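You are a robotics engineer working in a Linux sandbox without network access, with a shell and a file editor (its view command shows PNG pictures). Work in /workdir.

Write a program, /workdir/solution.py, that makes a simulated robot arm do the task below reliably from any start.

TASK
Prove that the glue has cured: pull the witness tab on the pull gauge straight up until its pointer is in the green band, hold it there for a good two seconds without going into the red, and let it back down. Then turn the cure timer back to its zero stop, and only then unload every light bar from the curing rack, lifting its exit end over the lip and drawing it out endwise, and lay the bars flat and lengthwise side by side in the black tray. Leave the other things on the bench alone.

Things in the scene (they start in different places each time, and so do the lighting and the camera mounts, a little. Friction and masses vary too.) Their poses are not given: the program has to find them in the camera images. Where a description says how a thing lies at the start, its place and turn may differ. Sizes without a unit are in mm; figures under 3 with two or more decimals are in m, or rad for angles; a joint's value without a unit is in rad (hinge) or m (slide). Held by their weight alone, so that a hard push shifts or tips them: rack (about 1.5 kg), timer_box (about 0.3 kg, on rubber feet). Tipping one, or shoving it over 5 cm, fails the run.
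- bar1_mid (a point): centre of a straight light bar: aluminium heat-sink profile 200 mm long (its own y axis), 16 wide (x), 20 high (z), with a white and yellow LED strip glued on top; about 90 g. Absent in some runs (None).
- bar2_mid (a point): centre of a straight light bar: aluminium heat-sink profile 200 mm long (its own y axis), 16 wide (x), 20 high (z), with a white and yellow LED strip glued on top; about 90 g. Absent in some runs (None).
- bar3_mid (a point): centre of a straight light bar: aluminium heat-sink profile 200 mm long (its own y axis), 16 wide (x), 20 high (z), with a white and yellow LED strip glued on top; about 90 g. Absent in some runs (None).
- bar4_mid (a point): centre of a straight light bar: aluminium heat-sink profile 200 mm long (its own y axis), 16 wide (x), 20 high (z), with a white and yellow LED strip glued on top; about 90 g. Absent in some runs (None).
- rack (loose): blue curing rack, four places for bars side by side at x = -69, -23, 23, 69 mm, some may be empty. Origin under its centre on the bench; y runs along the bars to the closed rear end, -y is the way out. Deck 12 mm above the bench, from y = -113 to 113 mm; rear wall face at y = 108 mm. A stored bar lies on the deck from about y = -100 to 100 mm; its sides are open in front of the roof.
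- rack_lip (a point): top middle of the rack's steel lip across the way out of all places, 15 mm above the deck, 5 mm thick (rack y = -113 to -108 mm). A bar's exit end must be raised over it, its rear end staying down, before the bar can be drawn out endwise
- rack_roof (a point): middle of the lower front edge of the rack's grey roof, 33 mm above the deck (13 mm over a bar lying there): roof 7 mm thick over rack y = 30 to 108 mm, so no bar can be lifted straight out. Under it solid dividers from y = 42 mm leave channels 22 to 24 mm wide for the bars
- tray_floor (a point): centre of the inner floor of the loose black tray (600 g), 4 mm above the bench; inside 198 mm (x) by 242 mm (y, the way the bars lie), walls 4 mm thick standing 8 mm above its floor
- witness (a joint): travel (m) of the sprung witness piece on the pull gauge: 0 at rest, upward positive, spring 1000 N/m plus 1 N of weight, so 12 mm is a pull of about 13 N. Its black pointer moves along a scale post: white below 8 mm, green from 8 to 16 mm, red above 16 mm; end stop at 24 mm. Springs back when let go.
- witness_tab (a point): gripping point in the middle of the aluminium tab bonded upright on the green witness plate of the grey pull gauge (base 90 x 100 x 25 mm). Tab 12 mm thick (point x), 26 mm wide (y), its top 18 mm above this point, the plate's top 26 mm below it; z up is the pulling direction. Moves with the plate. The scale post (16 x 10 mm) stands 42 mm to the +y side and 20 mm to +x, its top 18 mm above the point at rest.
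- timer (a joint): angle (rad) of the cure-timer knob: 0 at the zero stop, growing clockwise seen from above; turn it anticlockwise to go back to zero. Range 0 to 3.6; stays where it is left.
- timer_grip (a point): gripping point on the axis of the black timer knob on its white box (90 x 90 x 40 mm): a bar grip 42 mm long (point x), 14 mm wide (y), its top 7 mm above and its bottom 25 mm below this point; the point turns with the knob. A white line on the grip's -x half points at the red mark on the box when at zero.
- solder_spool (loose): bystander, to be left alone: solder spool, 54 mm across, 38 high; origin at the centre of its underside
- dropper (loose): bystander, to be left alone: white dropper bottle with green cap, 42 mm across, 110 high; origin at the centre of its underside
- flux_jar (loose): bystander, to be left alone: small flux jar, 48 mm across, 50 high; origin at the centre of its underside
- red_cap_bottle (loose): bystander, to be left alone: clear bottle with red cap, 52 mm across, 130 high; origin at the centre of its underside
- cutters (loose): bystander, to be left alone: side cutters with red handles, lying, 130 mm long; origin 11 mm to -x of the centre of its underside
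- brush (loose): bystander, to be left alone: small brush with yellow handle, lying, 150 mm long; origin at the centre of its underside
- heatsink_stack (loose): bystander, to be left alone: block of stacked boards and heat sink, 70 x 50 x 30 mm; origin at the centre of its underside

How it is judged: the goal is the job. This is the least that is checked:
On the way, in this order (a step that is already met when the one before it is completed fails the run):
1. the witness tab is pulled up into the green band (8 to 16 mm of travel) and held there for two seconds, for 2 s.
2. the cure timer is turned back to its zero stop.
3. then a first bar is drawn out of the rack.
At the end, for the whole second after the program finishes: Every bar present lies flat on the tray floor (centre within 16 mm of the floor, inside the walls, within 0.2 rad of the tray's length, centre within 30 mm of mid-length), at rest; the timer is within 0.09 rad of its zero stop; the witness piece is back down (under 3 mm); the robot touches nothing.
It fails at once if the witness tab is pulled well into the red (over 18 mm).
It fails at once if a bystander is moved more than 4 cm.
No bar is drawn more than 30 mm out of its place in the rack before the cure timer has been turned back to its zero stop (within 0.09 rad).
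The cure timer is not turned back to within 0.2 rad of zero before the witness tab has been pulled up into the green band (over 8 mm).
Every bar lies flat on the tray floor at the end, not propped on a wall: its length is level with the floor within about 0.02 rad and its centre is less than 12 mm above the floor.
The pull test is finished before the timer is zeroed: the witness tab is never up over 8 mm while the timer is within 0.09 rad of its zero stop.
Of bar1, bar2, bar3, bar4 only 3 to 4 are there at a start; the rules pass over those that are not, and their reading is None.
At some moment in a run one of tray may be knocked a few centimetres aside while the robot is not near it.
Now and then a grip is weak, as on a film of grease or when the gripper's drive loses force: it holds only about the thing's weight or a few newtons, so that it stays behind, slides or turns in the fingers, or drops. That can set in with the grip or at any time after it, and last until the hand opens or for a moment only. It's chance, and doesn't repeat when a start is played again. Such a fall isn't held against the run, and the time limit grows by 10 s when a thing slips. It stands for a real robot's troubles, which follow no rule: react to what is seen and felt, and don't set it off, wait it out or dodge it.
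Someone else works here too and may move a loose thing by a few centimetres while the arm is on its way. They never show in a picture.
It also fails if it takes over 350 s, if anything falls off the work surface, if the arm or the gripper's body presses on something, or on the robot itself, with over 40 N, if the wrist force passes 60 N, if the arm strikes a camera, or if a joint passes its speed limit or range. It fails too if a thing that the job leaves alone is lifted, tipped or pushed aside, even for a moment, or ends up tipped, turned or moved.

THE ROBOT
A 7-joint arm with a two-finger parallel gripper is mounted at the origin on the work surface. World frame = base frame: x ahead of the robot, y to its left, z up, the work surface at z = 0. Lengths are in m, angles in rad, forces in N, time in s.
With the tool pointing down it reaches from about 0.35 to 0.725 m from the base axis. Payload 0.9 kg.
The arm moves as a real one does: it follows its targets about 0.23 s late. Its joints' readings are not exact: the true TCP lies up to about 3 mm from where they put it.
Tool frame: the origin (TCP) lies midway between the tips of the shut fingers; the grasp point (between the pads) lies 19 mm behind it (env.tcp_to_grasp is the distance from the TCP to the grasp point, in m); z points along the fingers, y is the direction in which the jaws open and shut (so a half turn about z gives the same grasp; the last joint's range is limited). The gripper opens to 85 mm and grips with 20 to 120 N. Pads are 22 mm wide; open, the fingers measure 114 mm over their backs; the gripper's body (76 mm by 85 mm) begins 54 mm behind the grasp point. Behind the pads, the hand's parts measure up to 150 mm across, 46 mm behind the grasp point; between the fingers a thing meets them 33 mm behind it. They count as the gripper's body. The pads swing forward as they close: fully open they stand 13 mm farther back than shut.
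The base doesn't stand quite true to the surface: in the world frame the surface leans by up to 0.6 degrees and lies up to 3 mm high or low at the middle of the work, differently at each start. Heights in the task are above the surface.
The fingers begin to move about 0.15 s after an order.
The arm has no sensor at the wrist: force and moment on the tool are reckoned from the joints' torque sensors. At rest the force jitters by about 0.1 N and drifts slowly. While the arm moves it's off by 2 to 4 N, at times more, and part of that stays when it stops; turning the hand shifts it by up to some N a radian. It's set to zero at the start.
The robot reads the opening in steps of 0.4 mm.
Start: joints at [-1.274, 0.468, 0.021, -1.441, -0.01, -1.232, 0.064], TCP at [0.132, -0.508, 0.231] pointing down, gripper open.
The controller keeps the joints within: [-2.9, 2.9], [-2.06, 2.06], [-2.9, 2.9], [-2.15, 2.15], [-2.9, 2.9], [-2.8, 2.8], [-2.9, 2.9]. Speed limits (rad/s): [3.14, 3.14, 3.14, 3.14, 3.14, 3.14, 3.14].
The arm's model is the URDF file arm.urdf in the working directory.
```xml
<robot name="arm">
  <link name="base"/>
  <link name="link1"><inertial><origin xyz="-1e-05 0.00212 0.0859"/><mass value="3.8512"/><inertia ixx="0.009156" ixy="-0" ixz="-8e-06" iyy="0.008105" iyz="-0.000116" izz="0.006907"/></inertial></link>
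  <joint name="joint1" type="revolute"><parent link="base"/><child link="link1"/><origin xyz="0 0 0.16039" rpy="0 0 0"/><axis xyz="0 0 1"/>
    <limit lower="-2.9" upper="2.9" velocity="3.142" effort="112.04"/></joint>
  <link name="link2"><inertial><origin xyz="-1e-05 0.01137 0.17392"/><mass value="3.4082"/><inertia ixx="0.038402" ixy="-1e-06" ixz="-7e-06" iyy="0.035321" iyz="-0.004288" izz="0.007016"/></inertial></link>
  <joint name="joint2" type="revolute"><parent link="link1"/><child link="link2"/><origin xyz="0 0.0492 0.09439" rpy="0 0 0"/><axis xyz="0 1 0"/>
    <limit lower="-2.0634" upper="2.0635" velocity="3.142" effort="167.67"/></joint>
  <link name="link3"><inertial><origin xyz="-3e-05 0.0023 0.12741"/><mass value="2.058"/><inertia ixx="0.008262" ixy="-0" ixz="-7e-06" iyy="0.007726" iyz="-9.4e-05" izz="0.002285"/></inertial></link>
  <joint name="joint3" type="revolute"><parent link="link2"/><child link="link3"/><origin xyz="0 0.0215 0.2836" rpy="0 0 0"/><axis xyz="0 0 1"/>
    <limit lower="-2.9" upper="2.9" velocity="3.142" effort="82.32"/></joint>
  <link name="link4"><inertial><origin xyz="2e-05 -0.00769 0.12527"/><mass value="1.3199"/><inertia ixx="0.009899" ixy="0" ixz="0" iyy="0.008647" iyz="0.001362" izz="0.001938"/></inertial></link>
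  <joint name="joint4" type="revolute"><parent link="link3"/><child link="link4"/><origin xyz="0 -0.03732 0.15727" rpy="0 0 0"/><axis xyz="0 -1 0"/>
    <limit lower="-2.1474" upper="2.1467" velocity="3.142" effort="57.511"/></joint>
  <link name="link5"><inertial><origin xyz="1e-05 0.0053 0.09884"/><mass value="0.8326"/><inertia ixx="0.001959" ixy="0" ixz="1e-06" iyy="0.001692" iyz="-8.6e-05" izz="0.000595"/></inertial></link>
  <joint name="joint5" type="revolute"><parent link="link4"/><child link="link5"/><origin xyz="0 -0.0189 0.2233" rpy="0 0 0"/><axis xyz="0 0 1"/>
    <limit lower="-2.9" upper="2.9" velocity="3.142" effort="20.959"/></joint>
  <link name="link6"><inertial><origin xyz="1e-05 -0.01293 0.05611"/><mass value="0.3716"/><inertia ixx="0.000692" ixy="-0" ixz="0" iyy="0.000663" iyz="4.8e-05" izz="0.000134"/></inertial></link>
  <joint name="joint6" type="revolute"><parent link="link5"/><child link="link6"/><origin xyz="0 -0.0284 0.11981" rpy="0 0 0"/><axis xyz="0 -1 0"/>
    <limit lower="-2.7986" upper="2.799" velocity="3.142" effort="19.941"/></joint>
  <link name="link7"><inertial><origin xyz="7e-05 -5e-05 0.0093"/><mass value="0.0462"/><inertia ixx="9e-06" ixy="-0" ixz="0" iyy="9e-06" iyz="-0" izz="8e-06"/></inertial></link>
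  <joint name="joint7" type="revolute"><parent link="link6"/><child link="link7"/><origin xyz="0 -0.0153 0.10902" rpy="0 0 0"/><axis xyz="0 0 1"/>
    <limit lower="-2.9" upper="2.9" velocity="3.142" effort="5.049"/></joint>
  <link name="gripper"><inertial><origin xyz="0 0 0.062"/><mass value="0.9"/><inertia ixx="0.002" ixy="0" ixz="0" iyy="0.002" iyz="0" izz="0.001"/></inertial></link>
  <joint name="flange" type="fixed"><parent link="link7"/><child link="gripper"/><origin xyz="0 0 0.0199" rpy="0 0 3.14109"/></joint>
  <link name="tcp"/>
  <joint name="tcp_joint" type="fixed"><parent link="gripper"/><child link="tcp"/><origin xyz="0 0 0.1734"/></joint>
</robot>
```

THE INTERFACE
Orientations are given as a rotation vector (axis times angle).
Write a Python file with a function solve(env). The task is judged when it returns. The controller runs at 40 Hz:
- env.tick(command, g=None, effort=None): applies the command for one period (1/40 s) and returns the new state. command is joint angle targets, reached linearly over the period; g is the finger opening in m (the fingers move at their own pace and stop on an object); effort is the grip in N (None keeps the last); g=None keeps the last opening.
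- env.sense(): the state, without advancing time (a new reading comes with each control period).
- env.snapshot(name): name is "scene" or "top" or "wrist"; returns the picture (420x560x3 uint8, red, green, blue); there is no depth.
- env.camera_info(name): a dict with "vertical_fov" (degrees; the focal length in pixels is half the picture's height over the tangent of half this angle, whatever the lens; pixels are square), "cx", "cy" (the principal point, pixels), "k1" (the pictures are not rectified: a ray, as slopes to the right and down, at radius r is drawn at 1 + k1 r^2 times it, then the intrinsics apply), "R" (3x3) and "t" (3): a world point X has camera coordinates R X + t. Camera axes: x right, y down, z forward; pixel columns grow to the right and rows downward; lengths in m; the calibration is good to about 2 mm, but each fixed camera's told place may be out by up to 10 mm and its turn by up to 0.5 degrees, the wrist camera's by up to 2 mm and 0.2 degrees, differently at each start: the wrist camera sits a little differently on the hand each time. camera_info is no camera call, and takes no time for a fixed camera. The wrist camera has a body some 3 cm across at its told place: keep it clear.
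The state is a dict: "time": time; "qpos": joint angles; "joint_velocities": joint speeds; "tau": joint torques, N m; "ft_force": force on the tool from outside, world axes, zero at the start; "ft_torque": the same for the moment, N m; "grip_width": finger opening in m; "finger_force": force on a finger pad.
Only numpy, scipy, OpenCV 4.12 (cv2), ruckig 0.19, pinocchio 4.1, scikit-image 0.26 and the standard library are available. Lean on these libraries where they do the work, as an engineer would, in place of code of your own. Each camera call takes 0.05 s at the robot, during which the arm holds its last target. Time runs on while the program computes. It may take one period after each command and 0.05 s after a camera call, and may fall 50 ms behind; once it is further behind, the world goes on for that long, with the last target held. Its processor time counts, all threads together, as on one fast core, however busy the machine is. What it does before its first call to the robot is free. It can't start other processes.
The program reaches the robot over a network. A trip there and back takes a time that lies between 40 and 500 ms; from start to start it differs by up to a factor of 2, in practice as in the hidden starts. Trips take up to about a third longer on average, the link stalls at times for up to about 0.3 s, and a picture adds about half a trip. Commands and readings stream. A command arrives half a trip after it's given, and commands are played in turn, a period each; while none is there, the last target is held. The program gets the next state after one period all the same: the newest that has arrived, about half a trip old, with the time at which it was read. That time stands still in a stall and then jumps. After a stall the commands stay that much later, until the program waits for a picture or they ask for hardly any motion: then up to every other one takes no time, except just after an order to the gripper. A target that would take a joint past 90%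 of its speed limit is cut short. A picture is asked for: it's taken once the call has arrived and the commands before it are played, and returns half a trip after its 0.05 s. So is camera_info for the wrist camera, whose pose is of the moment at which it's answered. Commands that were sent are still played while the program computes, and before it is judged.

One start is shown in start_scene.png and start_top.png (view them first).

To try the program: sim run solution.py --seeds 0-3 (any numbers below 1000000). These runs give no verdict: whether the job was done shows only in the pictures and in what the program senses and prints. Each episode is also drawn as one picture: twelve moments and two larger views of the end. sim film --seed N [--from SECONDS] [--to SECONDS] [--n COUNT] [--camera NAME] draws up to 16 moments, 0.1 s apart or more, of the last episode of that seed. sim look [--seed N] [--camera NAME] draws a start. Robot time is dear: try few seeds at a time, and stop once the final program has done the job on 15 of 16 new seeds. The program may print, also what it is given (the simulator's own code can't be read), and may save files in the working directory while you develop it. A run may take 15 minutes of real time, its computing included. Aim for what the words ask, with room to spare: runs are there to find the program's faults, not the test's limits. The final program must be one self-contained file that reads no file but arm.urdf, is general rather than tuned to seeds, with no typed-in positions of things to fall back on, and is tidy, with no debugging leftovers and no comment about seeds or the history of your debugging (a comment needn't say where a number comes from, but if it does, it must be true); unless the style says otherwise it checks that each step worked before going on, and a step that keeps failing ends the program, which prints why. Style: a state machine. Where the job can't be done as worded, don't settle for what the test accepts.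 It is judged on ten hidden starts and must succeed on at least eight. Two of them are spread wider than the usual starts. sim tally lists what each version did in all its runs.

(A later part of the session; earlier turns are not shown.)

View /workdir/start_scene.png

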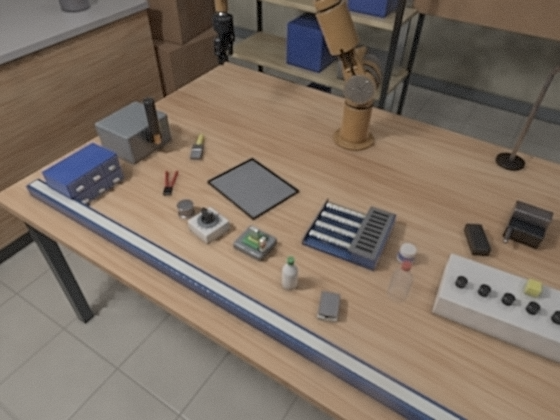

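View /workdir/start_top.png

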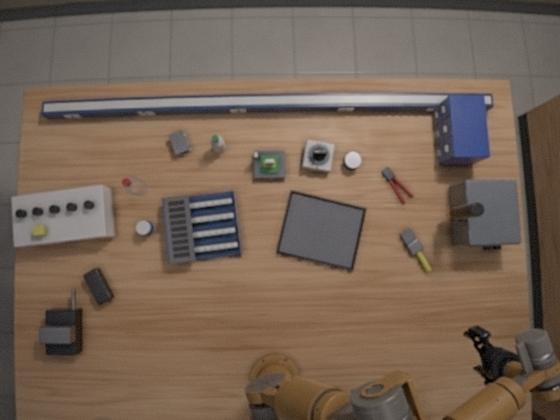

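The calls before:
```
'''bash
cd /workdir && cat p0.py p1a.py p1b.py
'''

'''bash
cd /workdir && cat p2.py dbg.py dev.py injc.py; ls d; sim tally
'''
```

```text
"""Pull test, timer reset and unloading of the curing rack, as a state machine (see Job).

The top camera finds the things roughly; the wrist camera measures each of them just before it is
touched. Poses are 4x4 matrices in metres; the models of the things are written in millimetres.
"""
from collections import Counter
from itertools import pairwise

import cv2
import numpy as np
import pinocchio as pin
from ruckig import InputParameter, Ruckig, Trajectory
from scipy.interpolate import CubicSpline
from scipy.optimize import least_squares
from scipy.spatial.distance import cdist
from scipy.spatial.transform import Rotation

cv2.setNumThreads(1)

DT = 1 / 40
MM = 1e-3
UP = np.array([0.0, 0.0, 1.0])


class StepFailed(Exception):
    """A step did not have its effect; it may be tried again."""


# ---------------------------------------------------------------- geometry

def pose(x=0.0, y=0.0, z=0.0, yaw=0.0, roll=0.0, pitch=0.0):
    """A pose turned about z (yaw), then its own x (roll), then its own y (pitch)."""
    T = np.eye(4)
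    T[:3, :3] = Rotation.from_euler("ZXY", [yaw, roll, pitch]).as_matrix()
    T[:3, 3] = x, y, z
    return T


def apply(T, points):
    return np.asarray(points) @ T[:3, :3].T + T[:3, 3]


def shifted(T, offset):
    T = T.copy()
    T[:3, 3] += offset
    return T


def relative(A, B):
    """Pose B in the frame A."""
    return np.linalg.solve(A, B)


def yaw_of(T):
    return np.arctan2(T[1, 0], T[0, 0])


def wrap(angle, period=2 * np.pi):
    return (angle + period / 2) % period - period / 2


def hand(point, yaw):
    """Tool pose pointing down, its x axis (the camera's side) at the given yaw."""
    return pose(*point, yaw=yaw, roll=np.pi)


def blend(A, B, s):
    turn = Rotation.from_matrix(A[:3, :3].T @ B[:3, :3]).as_rotvec()
    T = shifted(A, s * (B[:3, 3] - A[:3, 3]))
    T[:3, :3] = A[:3, :3] @ Rotation.from_rotvec(s * turn).as_matrix()
    return T


def profile(duration):
    """Jerk-limited progress from 0 to 1, one value per control period."""
    duration = max(duration, 0.2)
    ramp = min(0.35, duration / 2)
    goal, path = InputParameter(1), Trajectory(1)
    goal.target_position = [1.0]
    goal.max_velocity = [1 / duration]
    goal.max_acceleration = [1.5 / duration / ramp]
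    goal.max_jerk = [6 / duration / ramp ** 2]
    Ruckig(1).calculate(goal, path)
    count = int(np.ceil(path.duration / DT))
    return [path.at_time(path.duration * (i + 1) / count)[0][0] for i in range(count)]


# ---------------------------------------------------------------- pictures

def told_pose(info):
    T = np.eye(4)
    T[:3, :3], T[:3, 3] = info["R"], info["t"]
    return np.linalg.inv(T)


class View:
    """One picture with its calibration; frame is the camera's pose, if not the told one."""

    def __init__(self, image, info, frame=None):
        self.image = np.asarray(image, np.float32)
        self.frame = told_pose(info) if frame is None else frame
        self.R, self.eye = self.frame[:3, :3], self.frame[:3, 3]
        self.f = self.image.shape[0] / 2 / np.tan(np.radians(info["vertical_fov"]) / 2)
        self.c, self.k1 = np.array([info["cx"], info["cy"]]), info["k1"]

    def project(self, points):
        cam = (points - self.eye) @ self.R
        slope = cam[..., :2] / np.maximum(cam[..., 2:], 1e-3)
        r2 = np.minimum((slope ** 2).sum(-1, keepdims=True), 2.0)
        return self.c + self.f * slope * (1 + self.k1 * r2)

    def on_plane(self, pixels, z):
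        """Where the rays through some pixels meet the level plane at height z."""
        slope = (pixels - self.c) / self.f
        slope /= 1 + self.k1 * (slope ** 2).sum(1, keepdims=True)
        rays = np.c_[slope, np.ones(len(slope))] @ self.R.T
        return self.eye + rays * (z - self.eye[2]) / rays[:, 2:]

    def sample(self, pixels):
        """Colours at a 2D array of pixel positions; NaN outside the picture."""
        return cv2.remap(self.image, pixels.astype(np.float32), None,
                         cv2.INTER_LINEAR, borderValue=(np.nan,) * 3)

    def plan(self, frame, xs, ys):
        """The picture rectified onto the xy plane of a frame: rows ys, columns xs."""
        x, y = np.meshgrid(xs, ys)
        return self.sample(self.project(apply(frame, np.dstack([x, y, 0 * x]))))


def features(rgb):
    """Brightness, warmth and greenness: fairly steady under changes of lighting."""
    r, g, b = np.moveaxis(np.log(np.asarray(rgb, np.float32) + 12), -1, 0)
    return np.stack([0.5 * (r + g + b) / 3, r - b, 1.5 * (g - (r + b) / 2)], -1)


WOOD, GREY, BLACK, WHITE = (160, 122, 88), (95, 95, 97), (30, 30, 30), (175, 172, 165)
BLUE, GREEN = (35, 60, 110), (50, 110, 50)

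# Rough looks from above: height, symmetry angle, coloured rectangles (x0, x1, y0, y1) in mm.
LOOKS = {
    "rack": (30, 2 * np.pi, [(BLUE, -100, 100, -113, 116), (GREY, -100, 100, 30, 112),
                             ((65, 65, 65), -88, 88, 48, 95)]
             + [((125, 135, 145), x - 8, x + 8, -100, 30) for x in (-69, -23, 23, 69)]),
    "tray": (8, np.pi, [(BLACK, -103, 103, -125, 125), (GREY, -97, 97, -119, 119)]),
    "gauge": (30, np.pi, [(GREY, -45, 45, -50, 50), (GREEN, -28, 28, -28, 28),
                          ((130, 140, 90), -8, 8, -14, 14)]),
    "timer": (40, np.pi / 2, [(WHITE, -45, 45, -45, 45), (GREY, -29, 29, -29, 29),
                              (BLACK, -18, 18, -18, 18)]),
}


def search(view, name, centre, reach, res=4 * MM, heading=0.0, turn=np.pi):
    """Best match of a thing's rough looks around a place: (pose on the bench, score)."""
    height, period, patches = LOOKS[name]
    half = int(np.ceil((max(np.hypot(p[2], p[4]) for p in patches) + 10) * MM / res))
    xs, ys = (c + res * np.arange(-int(r / res) - half, int(r / res) + half + 1)
              for c, r in zip(centre, reach))
    plan = features(view.plan(pose(z=height * MM), xs, ys))
    plan = np.where(np.isnan(plan), np.nanmean(plan, (0, 1)), plan)
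    drawing = np.full((4 * half + 1, 4 * half + 1, 3), WOOD, np.float32)
    for colour, *box in patches:
        x0, x1, y0, y1 = (int(round(2 * (v * MM / res + half))) for v in box)
        drawing[y0:y1 + 1, x0:x1 + 1] = colour
    drawing = features(cv2.GaussianBlur(drawing, (0, 0), 1.5))
    best = (None, -1.0)
    turn = min(turn, period / 2)
    for yaw in heading + np.arange(-turn, turn, np.radians(5)):
        M = cv2.getRotationMatrix2D((2 * half, 2 * half), -np.degrees(yaw), 0.5)
        M[:, 2] -= half
        template = cv2.warpAffine(drawing, M, (2 * half + 1,) * 2, borderMode=cv2.BORDER_REPLICATE)
        _, score, _, (col, row) = cv2.minMaxLoc(cv2.matchTemplate(plan, template, cv2.TM_CCOEFF_NORMED))
        if score > best[1]:
            best = pose(xs[col + half], ys[row + half], 0, yaw), score
    return best


# Weights on (brightness, warmth, greenness) by which an outline's inside exceeds its outside.
DARK, BRIGHT, COOL, WARM, GREENER = np.array([[-2, 0, 0], [2, 0, 0], [0, -1, 0], [0, 1, 0], [0, 0, 1.0]])


def edge(a, b, contrast, step=3.0):
    """Probes (rows of point, direction, contrast) along a straight edge given in mm,
    whose inside is to the left, seen from above."""
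    a, b = np.array(a, float), np.array(b, float)
    length = np.linalg.norm(b - a)
    count = max(2, int(length / step))
    along = (np.arange(count)[:, None] + 1) / (count + 1)
    return np.hstack([(a + along * (b - a)) * MM, np.tile(np.r_[(b - a) / length, contrast], (count, 1))])


def outline(x0, x1, y0, y1, z, contrast, step=3.0):
    corners = [(x0, y0, z), (x1, y0, z), (x1, y1, z), (x0, y1, z)]
    return np.vstack([edge(corners[i - 1], corners[i], contrast, step) for i in range(4)])


def placed(T, probes):
    return np.hstack([apply(T, probes[:, :3]), probes[:, 3:6] @ T[:3, :3].T, probes[:, 6:]])


def skyline(view, T, probes):
    """The probes on a box's top edges whose side faces the camera cannot see."""
    towards = apply(np.linalg.inv(T), view.eye) - probes[:, :3]
    return probes[np.cross(probes[:, 3:6], towards)[:, 2] > 0]


def find_edges(view, probes, reach):
    """For each probe: the strongest fitting edge within reach pixels, its normal and strength."""
    pixels = view.project(probes[:, :3])
    tangent = view.project(probes[:, :3] + MM * probes[:, 3:6]) - pixels
    tangent /= np.linalg.norm(tangent, axis=1, keepdims=True)
    inward = np.c_[tangent[:, 1], -tangent[:, 0]]
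    steps = np.arange(-reach - 1.5, reach + 1.6, 0.5)
    lines = pixels[:, None] + steps[None, :, None] * inward[:, None]
    colours = sum(view.sample(lines + k * tangent[:, None]) for k in (-1, 0, 1)) / 3
    level = (features(colours) * probes[:, None, 6:]).sum(-1)
    rise = np.nan_to_num(level[:, 4:] - level[:, :-4])
    steps = steps[2:-2]
    index = 1 + np.argmax((rise * (1 - 0.4 * (steps / reach) ** 2))[:, 1:-1], axis=1)
    before, peak, after = (rise[np.arange(len(rise)), index + k] for k in (-1, 0, 1))
    offset = np.clip(0.5 * (before - after) / np.minimum(before - 2 * peak + after, -1e-6), -1, 1)
    return pixels + (steps[index] + 0.5 * offset)[:, None] * inward, inward, peak


def fit_edges(view, probes, T, spread, reaches=(10, 6, 3, 2)):
    """Moves a model onto the picture's edges. spread: how far x, y, z, yaw, roll and pitch
    may be off (0: fixed). Returns the pose and the share of probes that lie on an edge."""
    spread = np.array(spread, float)
    free = spread > 0

    def moved(x):
        change = np.zeros(6)
        change[free] = x * spread[free]
        return T @ pose(*change)

    def misses(x, points, found, normals):
        return ((view.project(apply(moved(x), points)) - found) * normals).sum(1)

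    x = np.zeros(free.sum())
    for reach in reaches:
        found, normals, strength = find_edges(view, placed(moved(x), probes), reach)
        seen = strength > 0.07
        if seen.sum() < 6:
            return T, 0.0
        data = probes[seen, :3], found[seen], normals[seen]
        x = least_squares(lambda x: np.r_[misses(x, *data), 0.5 * x], x,
                          loss="cauchy", f_scale=0.25 * reach, max_nfev=15).x
    return moved(x), (np.abs(misses(x, *data)) < 1.0).sum() / len(probes)


# ---------------------------------------------------------------- the things

# Edge models in mm. Things have their origin on the bench; the open pads are in the tool frame.
PADS = np.vstack([edge(a, b, DARK, step) for a, b, step in (
    ((10, 42.6, -14.6), (-8, 42.6, -14.6), 2), ((-8, -42.6, -14.6), (10, -42.6, -14.6), 2),
    ((-9.9, 42.6, -17), (-9.9, 42.6, -42), 2), ((-9.9, -42.6, -42), (-9.9, -42.6, -17), 2),
    ((12.1, 49, -18.1), (12.1, 43, -18.1), 0.7), ((12.1, -43, -18.1), (12.1, -49, -18.1), 0.7))])

PLATE_TOP, TAB_TOP = 32, 76
PLATE = np.vstack([edge((28.2, -28.2, PLATE_TOP), (28.2, 28.2, PLATE_TOP), GREENER, 2),
                   edge((28.2, 28.2, PLATE_TOP), (-28.2, 28.2, PLATE_TOP), GREENER, 2),
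                   edge((-28.2, 28.2, PLATE_TOP), (-28.2, -28.2, PLATE_TOP), GREENER, 2),
                   edge((-28.2, -28.2, PLATE_TOP), (28.2, -28.2, PLATE_TOP), BRIGHT, 2)])
GLUE = np.vstack([edge((-11.3, -9, 34), (-11.3, -18.3, 34), WARM, 1),      # the part that the pads leave in sight
                  edge((-11.3, -18.3, 34), (11.3, -18.3, 34), WARM, 1),
                  edge((11.3, -18.3, 34), (11.3, -9, 34), WARM, 1)])
WITNESS = np.vstack([PLATE, outline(-5.6, 5.6, -12.8, 12.8, TAB_TOP, BRIGHT, 2)])

KNOB_TOP = 84.5
BOX = outline(-45, 45, -45, 45, 39, COOL + BRIGHT / 2)
DIAL = np.vstack([outline(-43.3, -35.5, -2, 2, 40.5, DARK, 1.5)] + [
    placed(pose(yaw=-0.4 * k), outline(-40.3, -36.4, -1, 1, 40.5, DARK)) for k in range(1, 10)])
KNOB_LINE = outline(-19, -3, -1.25, 1.25, KNOB_TOP, BRIGHT, 1)

DECK, LIP_TOP, LIP_Y, ROOF_Y, ROOF_TOP = 12, 27, -108, 30, 52
SLOTS = np.array([-69, -23, 23, 69])
RACK = np.vstack(
    [edge((102.5, ROOF_Y, ROOF_TOP), (102.5, 113, ROOF_TOP), COOL),
     edge((102.5, 113, ROOF_TOP), (-102.5, 113, ROOF_TOP), COOL, 6),
     edge((-102.5, 113, ROOF_TOP), (-102.5, ROOF_Y, ROOF_TOP), COOL),
     edge((102.2, LIP_Y, DECK), (102.2, ROOF_Y, DECK), COOL, 5),
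     edge((-102.2, ROOF_Y, DECK), (-102.2, LIP_Y, DECK), COOL, 5),
     edge((102, LIP_Y - 0.6, LIP_TOP), (-102, LIP_Y - 0.6, LIP_TOP), BRIGHT, 6)]
    + [edge((x - 14, ROOF_Y, 45), (x + 14, ROOF_Y, 45), WARM, 2) for x in (-46, 0, 46)])

TRAY_FLOOR = 4
TRAY = np.vstack([outline(-103, 103, -125, 125, 12, COOL, 6), outline(-96, 96, -118, 118, 4.5, BRIGHT, 6)])

# A bar has its origin in the middle of its underside.
BAR_TOP, LED_PITCH = 20, 21.1
LEDS = np.array([(0, LED_PITCH * k, BAR_TOP + 1.8) for k in range(-4, 5)]) * MM

SIDE_TOP = 16
SIDE = np.vstack([outline(-10, 10, -100, 100, SIDE_TOP, BRIGHT + COOL, 4),
                  edge((2.2, -96, SIDE_TOP), (2.2, 96, SIDE_TOP), DARK, 4),
                  edge((-2.2, 96, SIDE_TOP), (-2.2, -96, SIDE_TOP), DARK, 4)])

ON_BENCH = (0.01, 0.01, 0.004, 0.1, 0, 0)


def locate_roughly(view, name):
    """A thing's rough pose anywhere in the arm's working area."""
    T, score = search(view, name, (0.52, 0.0), (0.28, 0.48))
    if score < 0.55:
        raise StepFailed(f"the {name} is not in the top picture")
    return T


def near(view, name, guess, res):
    """A thing's rough pose in a wrist picture, allowing for it having been moved."""
    T, _ = search(view, name, guess[:2, 3], (0.08, 0.08), res, yaw_of(guess), 0.7)
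    return shifted(T, guess[2, 3] * UP)


def confirmed(name, fit, least):
    T, share = fit
    if share < least or abs(T[2, 3]) > 0.015:
        raise StepFailed(f"the {name} is not recognised ({share:.0%} of its edges seen)")
    return T


def locate_gauge(view, guess):
    T, _ = fit_edges(view, PLATE, near(view, "gauge", guess, 2 * MM), ON_BENCH, (16, 8, 4))
    # The plate is square; the long side of the yellow glue patch tells how the tab stands.
    patch = np.array([[(x, y, PLATE_TOP + 2) for x in (-9, 9) for y in (-15.5, 15.5)]]) * MM
    turned = T @ pose(yaw=-np.copysign(np.pi / 2, yaw_of(T)))
    T = max((T, turned), key=lambda T: features(view.sample(view.project(apply(T, patch))))[..., 1].mean())
    return confirmed("gauge", fit_edges(view, WITNESS, T, ON_BENCH, (5, 3, 2)), 0.45)


def locate_timer(view, guess):
    """The timer box, the red mark on its -x side, and the knob's angle."""
    rough, fits = near(view, "timer", guess, 2 * MM), []
    for start, reach in ((rough, 12), (guess, 5), (rough, 22)):
        box, _ = fit_edges(view, skyline(view, start, BOX), start, ON_BENCH, (reach, reach // 2 + 1, 3))
        fits += [fit_edges(view, DIAL, box @ pose(yaw=k * np.pi / 2), (0.002, 0.002, 0.003, 0.02, 0, 0), (4, 3, 2))
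                 for k in range(4)]
        if max(share for _, share in fits) > 0.75:
            break
    box = confirmed("timer", max(fits, key=lambda fit: fit[1]), 0.55)
    angles = np.arange(-0.2, 3.8, 0.02)
    stripe = np.array([[(-r, y, KNOB_TOP) for r in range(5, 18)] for y in (-3.5, 0, 3.5)]) * MM
    contrast = []
    for angle in angles:
        left, middle, right = view.sample(view.project(apply(box @ pose(yaw=-angle), stripe))).mean(-1)
        contrast.append(np.nan_to_num(middle - np.maximum(left, right)).mean())
    angle = angles[np.argmax(contrast)]
    knob = box @ pose(yaw=-angle)
    line, share = fit_edges(view, KNOB_LINE, knob, (0.0003, 0.0003, 0.0003, 0.1, 0, 0), (4, 2, 2))
    if share < 0.5:
        raise StepFailed("the white line on the timer knob is not recognised")
    return box, angle - yaw_of(relative(knob, line))


def locate_rack(view, guess):
    T, _ = fit_edges(view, RACK, near(view, "rack", guess, 4 * MM), ON_BENCH, (18, 10, 6))
    return confirmed("rack", fit_edges(view, RACK, T, ON_BENCH, (6, 3, 2)), 0.45)


def in_sight(view, points, tcp):
    """Which points are in a wrist picture, clear of the hand at tcp and of a bar in it."""
    pixels = view.project(points)
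    right, down = np.moveaxis(pixels - view.project(tcp), -1, 0) / view.f
    hidden = (np.abs(right) < 0.09) | ((np.abs(right) < 0.2) & (down > -0.06)) | (down > 0.1)
    return ~hidden & (np.abs(pixels - view.c) < view.c - 2).all(-1)


def tray_shaped_patch(view, guess, tcp, res=3 * MM):
    """The place near guess that has no wood showing inside the tray's outline and most around it."""
    steps = res * np.arange(-100, 101)
    points = apply(guess, np.dstack([*np.meshgrid(steps, steps), np.full((201, 201), 0.012)]))
    warmth = features(view.sample(view.project(points)))[..., 1]
    wood = np.where(in_sight(view, points, tcp), np.clip((warmth - 0.25) / 0.15, -1, 1), 0)
    wood = np.nan_to_num(wood).astype(np.float32)
    x, y = np.meshgrid(steps[40:-40], steps[40:-40])
    best = (guess, -np.inf)
    for yaw in np.arange(-0.6, 0.61, 0.04):
        beyond = np.maximum(np.abs(x * np.cos(yaw) + y * np.sin(yaw)) - 0.103,
                            np.abs(y * np.cos(yaw) - x * np.sin(yaw)) - 0.125)
        template = np.select([beyond < 0, beyond < 0.012], [-1, 1], 0).astype(np.float32)
        _, score, _, (col, row) = cv2.minMaxLoc(cv2.matchTemplate(wood, template, cv2.TM_CCORR))
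        if score > best[1]:
            best = guess @ pose(steps[col + 60], steps[row + 60], 0, yaw), score
    return best[0]


def locate_tray(view, guess, tcp):
    T = tray_shaped_patch(view, guess, tcp)
    probes = TRAY[in_sight(view, apply(T, TRAY[:, :3]), tcp)]
    end_walls = np.abs(probes[:, 3]) > 0.5
    if min(end_walls.sum(), (~end_walls).sum()) < 16:
        raise StepFailed("too little of the tray is in sight")
    T, _ = fit_edges(view, probes, T, ON_BENCH, (16, 9, 6))
    T, _ = fit_edges(view, probes, T, ON_BENCH, (5, 3, 2))
    # The end walls and the long walls each fix one direction only, so both must fit.
    shares = [fit_edges(view, probes[walls], T, (MM, MM, 0, 0, 0, 0), (3,))[1] for walls in (end_walls, ~end_walls)]
    return confirmed("tray", (T, min(shares)), 0.45)


def led_spots(view):
    """Pixel centres of small yellow patches on white, the paler ones in glare included."""
    _, warmth, green = np.moveaxis(features(cv2.GaussianBlur(view.image, (0, 0), 0.8)), -1, 0)
    yellow = cv2.morphologyEx(green, cv2.MORPH_TOPHAT, np.ones((31, 31), np.uint8))
    spots = []
    for level in (0.15, 0.11, 0.08):
        count, labels, boxes, _ = cv2.connectedComponentsWithStats((yellow > level).astype(np.uint8))
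        known = {labels[round(y), round(x)] for x, y in spots}
        for label in set(range(1, count)) - known:
            x, y, w, h, area = boxes[label]
            if area < 16 or max(w, h) > min(36, 2.2 * min(w, h)) or area < 0.45 * w * h:
                continue
            if min(x, y, labels.shape[1] - x - w, labels.shape[0] - y - h) < 3:
                continue
            window = np.s_[y - 3:y + h + 3, x - 3:x + w + 3]
            inside = labels[window] == label
            if np.median(warmth[window][inside]) - np.median(warmth[window][~inside]) > level:
                rows, cols = np.nonzero(inside)
                spots.append((x - 3 + cols.mean(), y - 3 + rows.mean()))
    return np.array(spots).reshape(-1, 2)


def led_rows(points):
    """Splits points into evenly spaced straight rows: [(indices, places in the row)]."""
    left, rows = np.arange(len(points)), []
    while True:
        best = (left[:0], None)
        for i in left:
            for j in left[left > i]:
                step = points[j] - points[i]
                pitch = np.linalg.norm(step)
                if not 0.75 < pitch / (LED_PITCH * MM) < 1.35:
                    continue
                offsets = points[left] - points[i]
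                places = offsets @ step / pitch ** 2
                aside = np.linalg.norm(offsets - places[:, None] * step, axis=1)
                fits = (aside < 2.5 * MM) & (np.abs(places - places.round()) < 0.3) & (np.abs(places) < 8.5)
                places = places[fits].round().astype(int)
                if len(set(places)) == len(places) > len(best[0]) and np.ptp(places) < 9:
                    best = left[fits], places - places.min()
        if len(best[0]) < 4:
            return rows
        rows.append(best)
        left = np.setdiff1d(left, best[0])


def fit_leds(view, pixels, leds, T, spread=(0.03, 0.03, 0.02, 0.3, 0.1)):
    """The bar pose near T that puts the given LEDs on the given pixels, and the mean miss."""

    def misses(x):
        seen = view.project(apply(T @ pose(*(x * spread)), leds))
        return np.r_[(seen - pixels).ravel(), 0.3 * x]

    result = least_squares(misses, np.zeros(5), loss="soft_l1", f_scale=0.4)
    return T @ pose(*(result.x * spread)), np.abs(result.fun[:-5]).mean()


def obscured(view, points):
    """Which points are outside a wrist picture, or by the black fingers in its lower part."""
    black = (view.image.mean(-1) < 50).astype(np.uint8)
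    black[:int(0.65 * len(black))] = 0
    fingers = cv2.dilate(cv2.erode(black, np.ones((5, 5))), np.ones((31, 31)))
    pixels = view.project(points)[None].astype(np.float32)
    return cv2.remap(fingers, pixels, None, cv2.INTER_NEAREST, borderValue=1)[0] > 0


def under_roof(rack, points):
    x, y, z = apply(np.linalg.inv(rack), points).T / MM
    return (np.abs(x) < 103) & (ROOF_Y - 3 < y) & (y < 113) & (z < ROOF_TOP)


def slid_to_fit(view, bar, places, rack):
    """A row of fewer than nine LEDs leaves the bar's ends open: takes the choice by which the
    white strip shows up to the ends and not beyond, and which does not pierce the rack's lip."""
    ys = np.arange(-220, 112, 3.0) * MM
    rails = apply(bar, [[(x * MM, y, BAR_TOP * MM) for y in ys] for x in (-5, 5)])
    colours = features(view.sample(view.project(rails))).mean(0)
    row = (ys > LEDS[0, 1]) & (ys < LEDS[places.max(), 1])
    unlike = np.abs(colours - np.nanmedian(colours[row], axis=0))[:, :2] @ (4.5, 4.0)
    votes = np.where(obscured(view, rails[0]) | under_roof(rack, rails[0]), 0, 0.5 - np.clip(unlike, 0, 1))

    x, y, z = apply(relative(rack, bar), np.outer(ys, (0, 1, 0))).T / MM
    in_lip = (np.abs(x) < 100) & (np.abs(y - LIP_Y + 4) < 3) & (z < LIP_TOP - 7)

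    def score(middle):
        reach = np.abs(ys - middle)
        return (not in_lip[reach < 0.099].any(),
                np.nansum(votes[reach < 0.099]) - np.nansum(votes[(reach > 0.101) & (reach < 0.112)]))

    return bar @ pose(y=max(-LED_PITCH * MM * np.arange(9 - places.max()), key=score))


def aligned(bar, frame):
    """The same bar, its y axis pointing the frame's way."""
    return bar if bar[:3, 1] @ frame[:3, 1] > 0 else bar @ pose(yaw=np.pi)


def upright_bars(view, rack, height=0.028):
    """Poses of the bars whose LEDs show, at about the given height."""
    spots = led_spots(view)
    spots = spots[~under_roof(rack, view.on_plane(spots, height))]
    points, bars = view.on_plane(spots, height), []
    for members, places in led_rows(points):
        along, start = np.polyfit(places, points[members], 1)
        T = pose(*(start + 4 * along - LEDS[4]), yaw=np.arctan2(-along[0], along[1]))
        T, miss = fit_leds(view, spots[members], LEDS[places], T)
        if miss < 1.0:
            bars.append(aligned(slid_to_fit(view, T, places, rack), rack))
    return bars


def toppled_bars(view, rack, upright, height):
    """Poses of bars lying on a side, known by the dark groove between two bare metal bands.
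    They are taken to be level, their upper side at the given height."""
    level, warmth, _ = np.moveaxis(features(cv2.GaussianBlur(view.image, (0, 0), 0.7)), -1, 0)
    size = 2 * round(4 * MM * view.f / (view.eye[2] - height)) + 1
    disc = cv2.getStructuringElement(cv2.MORPH_ELLIPSE, (size, size))
    groove = (cv2.morphologyEx(level, cv2.MORPH_BLACKHAT, disc) > 0.17) & (np.abs(warmth) < 0.25)
    count, labels, boxes, _ = cv2.connectedComponentsWithStats(groove.astype(np.uint8))
    bars = []
    for label in np.flatnonzero(boxes[1:, 2:4].max(1) > 60) + 1:
        points = view.on_plane(np.argwhere(labels == label)[:, ::-1], height)
        line = cv2.fitLine(points[:, :2].astype(np.float32), cv2.DIST_L1, 0, 1e-4, 1e-3).ravel()
        T = pose(line[2], line[3], height - SIDE_TOP * MM, np.arctan2(-line[0], line[1]))
        across, along, _ = apply(np.linalg.inv(T), points).T
        along = along[np.abs(across) < 3 * MM]
        if len(along) < len(points) / 2 or not 0.08 < np.ptp(along) < 0.25:
            continue
        ends = np.array([along.min(), along.max()])
        cut = obscured(view, apply(T, [(0, y, SIDE_TOP * MM) for y in ends + (-0.006, 0.006)]))
        T = T @ pose(y=ends.mean() + (int(cut[1]) - int(cut[0])) * (0.2 - np.ptp(ends)) / 2)
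        T, share = fit_edges(view, SIDE, T, (0.003, 0.01, 0, 0.03, 0, 0), (8, 4, 2))
        bands = apply(T, np.array([[(x, y, SIDE_TOP) for y in range(-80, 81, 10)] for x in (-6, 0, 6)]) * MM)
        left, middle, right = features(np.median(np.nan_to_num(view.sample(view.project(bands))), axis=1))
        metal = all(band[0] > middle[0] + 0.17 and abs(band[1]) < 0.2 for band in (left, right))
        apart = all(np.abs(relative(bar, T)[:2, 3] / (0.014, 0.1)).max() > 1 for bar in upright + bars)
        if share > 0.53 and metal and apart and abs(left[0] - right[0]) < 0.12:
            bars.append(aligned(T, rack))
    return bars


def all_bars(view, rack, floor):
    """All bars in sight that lie at about the height floor."""
    # A toppled bar's LEDs, glimpsed from the side, make for an upright bar sunk in the floor.
    upright = [bar for bar in upright_bars(view, rack, floor + BAR_TOP * MM) if bar[2, 3] > floor - 0.009]
    return upright + toppled_bars(view, rack, upright, floor + SIDE_TOP * MM)
```

```text

# ---------------------------------------------------------------- the arm

SHOULDER = np.array([0.0, 0.0, 0.255])
TCP_TO_WRIST = 0.302
JOINT_SPEEDS = np.array([0.9, 0.8, 1.0, 1.0, 1.2, 1.2, 1.8])


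class Arm:
    """Streams smooth joint targets and keeps the newest state."""

    def __init__(self, env):
        self.env = env
        self.model = pin.buildModelFromUrdf("arm.urdf")
        self.data = self.model.createData()
        self.tcp = self.model.getFrameId("tcp")
        self.state = env.sense()
        self.q = np.array(self.state["qpos"])
        self.opening, self.effort = 0.085, 40.0
        self.lens = self.mount = None

    def fk(self, q):
        pin.framesForwardKinematics(self.model, self.data, np.asarray(q))
        return self.data.oMf[self.tcp].homogeneous.copy()

    @property
    def target(self):
        return self.fk(self.q)

    @property
    def actual(self):
        return self.fk(self.state["qpos"])

    def ik(self, T, q):
        """Joint angles near q. Close to the base the elbow swivels aside, to fold tighter."""
        q, free = q.copy(), [0, 1, 3, 4, 5, 6]
        stretch = np.linalg.norm(T[:3, 3] - TCP_TO_WRIST * T[:3, 2] - SHOULDER)
        q[2] = -min(1.3, 0.1 * np.logaddexp(0, (0.405 - stretch) / 0.008))
        for _ in range(100):
            now = self.fk(q)
            error = np.r_[T[:3, 3] - now[:3, 3], pin.log3(T[:3, :3] @ now[:3, :3].T)]
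            if np.abs(error).max() < 1e-6:
                break
            J = pin.computeFrameJacobian(self.model, self.data, q, self.tcp, pin.LOCAL_WORLD_ALIGNED)[:, free]
            step = np.linalg.solve(J.T @ J + 1e-6 * np.eye(6), J.T @ error)
            q[free] += step * min(1.0, 0.3 / np.abs(step).max())
        if np.abs(error).max() > 1e-4 or (np.abs(q) > self.model.upperPositionLimit - 0.02).any():
            raise StepFailed(f"the place {np.round(T[:3, 3], 3)} is out of reach")
        return q

    def tick(self):
        self.state = self.env.tick(self.q, self.opening, self.effort)

    def wait(self, seconds):
        for _ in range(round(seconds / DT)):
            self.tick()

    def until(self, condition, readings, timeout=3.0):
        """Holds still until the condition is met by that many fresh readings in a row."""
        run, stamp = 0, self.state["time"]
        for _ in range(round(timeout / DT)):
            self.tick()
            if self.state["time"] != stamp:
                stamp = self.state["time"]
                run = run + 1 if condition(self.state) else 0
                if run >= readings:
                    return True
        return False

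    def settle(self):
        self.wait(0.3)
        self.until(lambda s: np.abs(s["joint_velocities"]).max() < 0.015
                   and np.abs(s["qpos"] - self.q).max() < 0.004, 3, 2.0)

    def force(self):
        """The force on the tool, averaged at rest."""
        readings = []
        for _ in range(6):
            self.tick()
            readings.append(self.state["ft_force"])
        return np.mean(readings, axis=0)

    def swing(self, T):
        """Free move in joint space to a pose that points roughly down."""
        bearing = np.arctan2(T[1, 3], T[0, 3])
        start = self.q
        goal = self.ik(T, np.array([bearing, 0.5, 0, -1.4, 0, -1.2, wrap(bearing - yaw_of(T))]))
        for s in profile((np.abs(goal - start) / JOINT_SPEEDS).max()):
            self.q = start + s * (goal - start)
            self.tick()

    def follow(self, path, duration, guard=None, holding=False):
        """Follows path(0..1). Backs off if the force changes by more than guard,
        and, when holding a thing, stops if the fingers shut on nothing."""
        knots, joints = np.linspace(0, 1, 41), [self.q]
        for s in knots[1:]:
            joints.append(self.ik(path(s), joints[-1]))
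        duration = max(duration, (np.abs(np.gradient(joints, knots, axis=0)) / JOINT_SPEEDS).max())
        spline = CubicSpline(knots, joints)
        before, sent = np.array(self.state["ft_force"]), [self.q]
        for s in profile(duration):
            self.q = spline(s)
            sent.append(self.q)
            self.tick()
            if holding and not self.holds():
                self.brake(sent)
                raise StepFailed("the fingers lost their hold")
            if guard and np.linalg.norm(self.state["ft_force"] - before) > guard:
                self.back_off(sent)
                raise StepFailed("the hand met something in its way")

    def brake(self, sent):
        step = sent[-1] - sent[-2]
        for share in np.linspace(0.85, 0, 7):
            self.q = self.q + share * step
            self.tick()

    def back_off(self, sent):
        """Retraces the last targets to a little before the place where the force was felt."""
        felt = np.argmin(np.linalg.norm(np.array(sent) - self.state["qpos"], axis=1))
        for self.q in sent[max(felt - 8, 0):][::-2]:
            self.tick()

    def line(self, T, speed=0.2, turning=0.8, **checks):
        start = self.target
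        angle = Rotation.from_matrix(relative(start, T)[:3, :3]).magnitude()
        duration = max(np.linalg.norm(T[:3, 3] - start[:3, 3]) / speed, angle / turning)
        self.follow(lambda s: blend(start, T, s), duration, **checks)

    def rise_to(self, z):
        T = self.target
        if T[2, 3] < z - MM:
            self.line(shifted(T, (z - T[2, 3]) * UP))

    def open(self, width, wait=True):
        self.opening = width
        if wait and not self.until(lambda s: s["grip_width"] > width - 0.002, 2):
            raise StepFailed("the fingers do not open")

    def grip(self, width, effort):
        """Shuts the fingers on a thing that should be about this wide."""
        self.opening, self.effort = 0.0, effort
        self.until(lambda s: s["grip_width"] < width + 0.004, 12)
        if abs(self.state["grip_width"] - width) > 0.004:
            raise StepFailed(f"the fingers stopped at {self.state['grip_width'] / MM:.0f} mm")
        self.check_grip()

    def check_grip(self):
        if not self.until(lambda s: s["finger_force"] > self.effort / 2, 1, 0.5):
            raise StepFailed(f"the grip is weak, {self.state['finger_force']:.0f} N")

    def holds(self):
        return self.opening == 0 and self.state["grip_width"] > 0.008

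    def calibrate(self):
        """Finds the wrist camera's true seat on the hand from its view of the open pads."""
        self.wait(0.1)
        self.lens = self.env.camera_info("wrist")
        self.tick()
        mount = relative(self.actual, told_pose(self.lens))
        view = View(self.env.snapshot("wrist"), self.lens, mount)
        pads, share = fit_edges(view, PADS, pose(), (0.003, 0.003, 0.003, 0, 0, 0))
        self.mount = relative(pads, mount) if share > 0.6 and np.abs(pads[:3, 3]).max() < 0.004 else mount

    def look(self):
        """A wrist picture taken at rest."""
        self.settle()
        image = self.env.snapshot("wrist")
        self.tick()
        return View(image, self.lens, self.actual @ self.mount)


# ---- development instrumentation
import pickle, os, sys
np.set_printoptions(precision=3,suppress=True,linewidth=160)
def p6(T): return np.r_[T[:3,3]*1e3,Rotation.from_matrix(T[:3,:3]).as_euler('ZXY')]
LOG={'views':[],'states':[],'text':[]}
def L(*a): LOG['text'].append(f"{LOG['states'][-1]['time'] if LOG['states'] else 0:6.1f} "+' '.join(str(x) for x in a))
def _wrap(owner,name,after):
    f=owner[name] if isinstance(owner,dict) else getattr(owner,name)
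    def g(*a,**k):
        r=f(*a,**k); after(r,*a,**k); return r
    g.__name__=name
    owner.__setitem__(name,g) if isinstance(owner,dict) else setattr(owner,name,g)
_wrap(Arm,'tick',lambda r,a:LOG['states'].append(dict(a.state,cmd=a.q,g=a.opening)))
def _v(v,a):
    LOG['views'].append((v.image.astype(np.uint8),a.lens,v.frame,a.state['time'])); L('view',len(LOG['views'])-1,sys._getframe(2).f_code.co_name,'F',a.state['ft_force'],'w',a.state['grip_width'],'ff',round(a.state['finger_force'],1))
_wrap(Arm,'look',_v)
_wrap(Arm,'calibrate',lambda r,a:L('mount',p6(a.mount)))
_wrap(globals(),'confirmed',lambda r,n,fit,l:L(' ',n,p6(r),round(fit[1],2)))
_wrap(globals(),'locate_timer',lambda r,*a:L('  angle',r[1]))
_wrap(globals(),'upright_bars',lambda r,v,rack,*a:[L('   bar',p6(relative(rack,b)),'z',round(b[2,3]*1e3,1)) for b in r])
_wrap(globals(),'toppled_bars',lambda r,v,rack,*a:[L('   TOPPLED',p6(relative(rack,b)),'z',round(b[2,3]*1e3,1)) for b in r])
_wrap(Job,'say',lambda r,j,t:L('SAY',t))
_f=Arm.follow
def _follow(a,path,d,**k):
    n=len(LOG['states']); f0=a.state['ft_force']
    try: _f(a,path,d,**k)
    finally:
        F=np.array([s['ft_force'] for s in LOG['states'][n:]]+[f0])-f0; L('move',p6(a.target)[:3].round(),'guard',k.get('guard'),'max dF',np.linalg.norm(F,axis=1).max().round(1))
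Arm.follow=_follow
_solve=solve
def solve(env):
    try: _solve(env)
    finally:
        name=f"d/run_{np.random.default_rng().integers(1e6)}"; print(name)
        open(name+'.txt','w').write('\n'.join(LOG['text'])+'\n'); LOG['views']=LOG['views'][:75]; pickle.dump(LOG,open(name+'.pkl','wb'))
import pickle,glob,time,os
for f in sorted(glob.glob('p[0-9]*.py')): exec(open(f).read())
np.set_printoptions(precision=3,suppress=True,linewidth=160)
def draw(v,items,s=3):
    im=cv2.resize(v.image[...,::-1].astype(np.uint8),None,fx=s,fy=s,interpolation=cv2.INTER_CUBIC)
    for T,pr in items:
        for p in v.project(apply(T,pr[:,:3])): cv2.circle(im,tuple(int(x) for x in np.round((p+.5)*s-.5)),1,(255,0,255),-1)
    return im
def grid(ims,n,name='m.png'):
    ims=list(ims)+[ims[0]*0]*(-len(ims)%n)
    cv2.imwrite(name,np.vstack([np.hstack(ims[i:i+n]) for i in range(0,len(ims),n)]))
class E:
    def sense(s): return {'qpos':np.array([-1.2736,  0.469 ,  0.0206, -1.442 , -0.0097, -1.232 ,  0.0644])}
arm=Arm(E())
def p6(T): return np.r_[T[:3,3]*1e3,Rotation.from_matrix(T[:3,:3]).as_euler('ZXY')]
def load(n=None):
    f=f'd/run_{n}.pkl' if n else max(glob.glob('d/run_*.pkl'),key=os.path.getmtime)
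    G=pickle.load(open(f,'rb')); return G,[View(*v[:3]) for v in G['views']]

# ---- injected drops (development only)
_survey=Job.survey
def survey(j): _survey(j); j.arm.swing(hand(within_reach(np.r_[j.tray[:2,3],.2]),-1.57)); return j.choose_bar
Job.survey=survey
def drop_after(k,close=True):
    t=Arm.tick; n=[0]
    def tick(a):
        n[0]+=1
        if n[0]==k: a.opening=.019
        if n[0]==k+12: a.opening=0; Arm.tick=t
        t(a)
    Arm.tick=tick
_carry=Job.carry_bar; _draw=Job.draw_bar; N=[0,0]
def put(j,T,P):
    a=j.arm; bar=a.target@j.held
    j.move_bar(pose(*bar[:2,3],CARRY,yaw_of(bar)),.12)
    j.move_bar(shifted(T,CARRY*UP),.25); j.move_bar(T@P,.1); a.settle(); a.open(.045); a.wait(.5)
    a.rise_to(.12); a.line(hand(a.target[:3,3],-1.57)); raise StepFailed('INJECTED')
def carry_bar(j):
    N[0]+=1
    if MODE==0:
        if N[0]==1: drop_after(60)
        if N[0]==4: put(j,j.tray@pose(0,.02,0,.6),pose(z=.035))
    else:
        if N[0]==2: put(j,pose(*((j.tray[:2,3]+j.rack[:2,3])/2+[.0,-.02]),0,-1.2),pose(z=.055,pitch=.7))
        if N[0]==4: drop_after(12)
    return _carry(j)
def draw_bar(j):
    N[1]+=1
    if MODE==0 and N[1]==2: drop_after(105)
    return _draw(j)
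Job.carry_bar=carry_bar; Job.draw_bar=draw_bar
V.pkl
rk_694603.pkl
rk_711389.pkl
rk_783839.pkl
rk_793222.pkl
run_11904.pkl
run_11904.txt
run_159019.pkl
run_159019.txt
run_224919.pkl
run_224919.txt
run_381951.pkl
run_381951.txt
run_429497.pkl
run_429497.txt
run_474894.pkl
run_474894.txt
run_515926.pkl
run_515926.txt
run_586220.pkl
run_586220.txt
run_748426.pkl
run_748426.txt
run_760301.pkl
run_760301.txt
run_790703.pkl
run_790703.txt
run_963516.pkl
s0.pkl
s1.pkl
s10.pkl
s11.pkl
s2.pkl
s3.pkl
s4.pkl
s5.pkl
s6.pkl
s7.pkl
s8.pkl
s9.pkl
top_157059107.pkl
top_222487754.pkl
top_255242609.pkl
top_273265253.pkl
top_31383010.pkl
top_371759829.pkl
top_374547613.pkl
top_392006915.pkl
top_414298679.pkl
top_425031913.pkl
top_563279142.pkl
top_582847373.pkl
top_610079024.pkl
top_662092155.pkl
top_704791269.pkl
top_722530551.pkl
top_724928310.pkl
top_752666721.pkl
top_766409418.pkl
top_772150833.pkl
top_772165468.pkl
top_843780485.pkl
top_885874154.pkl
top_985817404.pkl
w_504.pkl
versions 1-6: 41 runs
version 7, devinj1.py: 1 runs, on seeds 8; peak wrist force 13 N, highest fall 26 mm, largest shift of a thing to be left alone 0 mm
version 8, devinj0.py: 1 runs, on seeds 7; peak wrist force 11 N, highest fall 58 mm, largest shift of a thing to be left alone 0 mm
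version 9, devsol.py: 3 runs, on seeds 1-2,4; peak wrist force 16 N, highest fall 1 mm, largest shift of a thing to be left alone 3 mm
version 10, devinj0.py: 1 runs, on seeds 7; peak wrist force 9 N, highest fall 56 mm, largest shift of a thing to be left alone 0 mm
version 11, solution.py: 4 runs, on seeds 1000-1003; peak wrist force 16 N, highest fall 0 mm, largest shift of a thing to be left alone 3 mm
version 12, devshort.py: 2 runs, on seeds 1000,1003; peak wrist force 17 N, highest fall 0 mm, largest shift of a thing to be left alone 0 mm
version 13, solution.py: 8 runs, on seeds 2000-2007; peak wrist force 19 N, highest fall 0 mm, largest shift of a thing to be left alone 3 mm
version 14, devshort.py: 4 runs, on seeds 21,1000,2001,2003; peak wrist force 2 N, highest fall 0 mm, largest shift of a thing to be left alone 0 mm
version 15, solution.py: 8 runs, on seeds 3000-3007; peak wrist force 31 N, highest fall 0 mm, largest shift of a thing to be left alone 0 mm
version 16, devsol.py: 1 runs, on seeds 3005; peak wrist force 17 N, highest fall 0 mm, largest shift of a thing to be left alone 0 mm
version 17, solution.py: 8 runs, on seeds 4000-4007; peak wrist force 19 N, highest fall 0 mm, largest shift of a thing to be left alone 0 mm
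version 18, solution.py as it stands: 8 runs, on seeds 5000-5007; peak wrist force 43 N, highest fall 2 mm, largest shift of a thing to be left alone 0 mm
```

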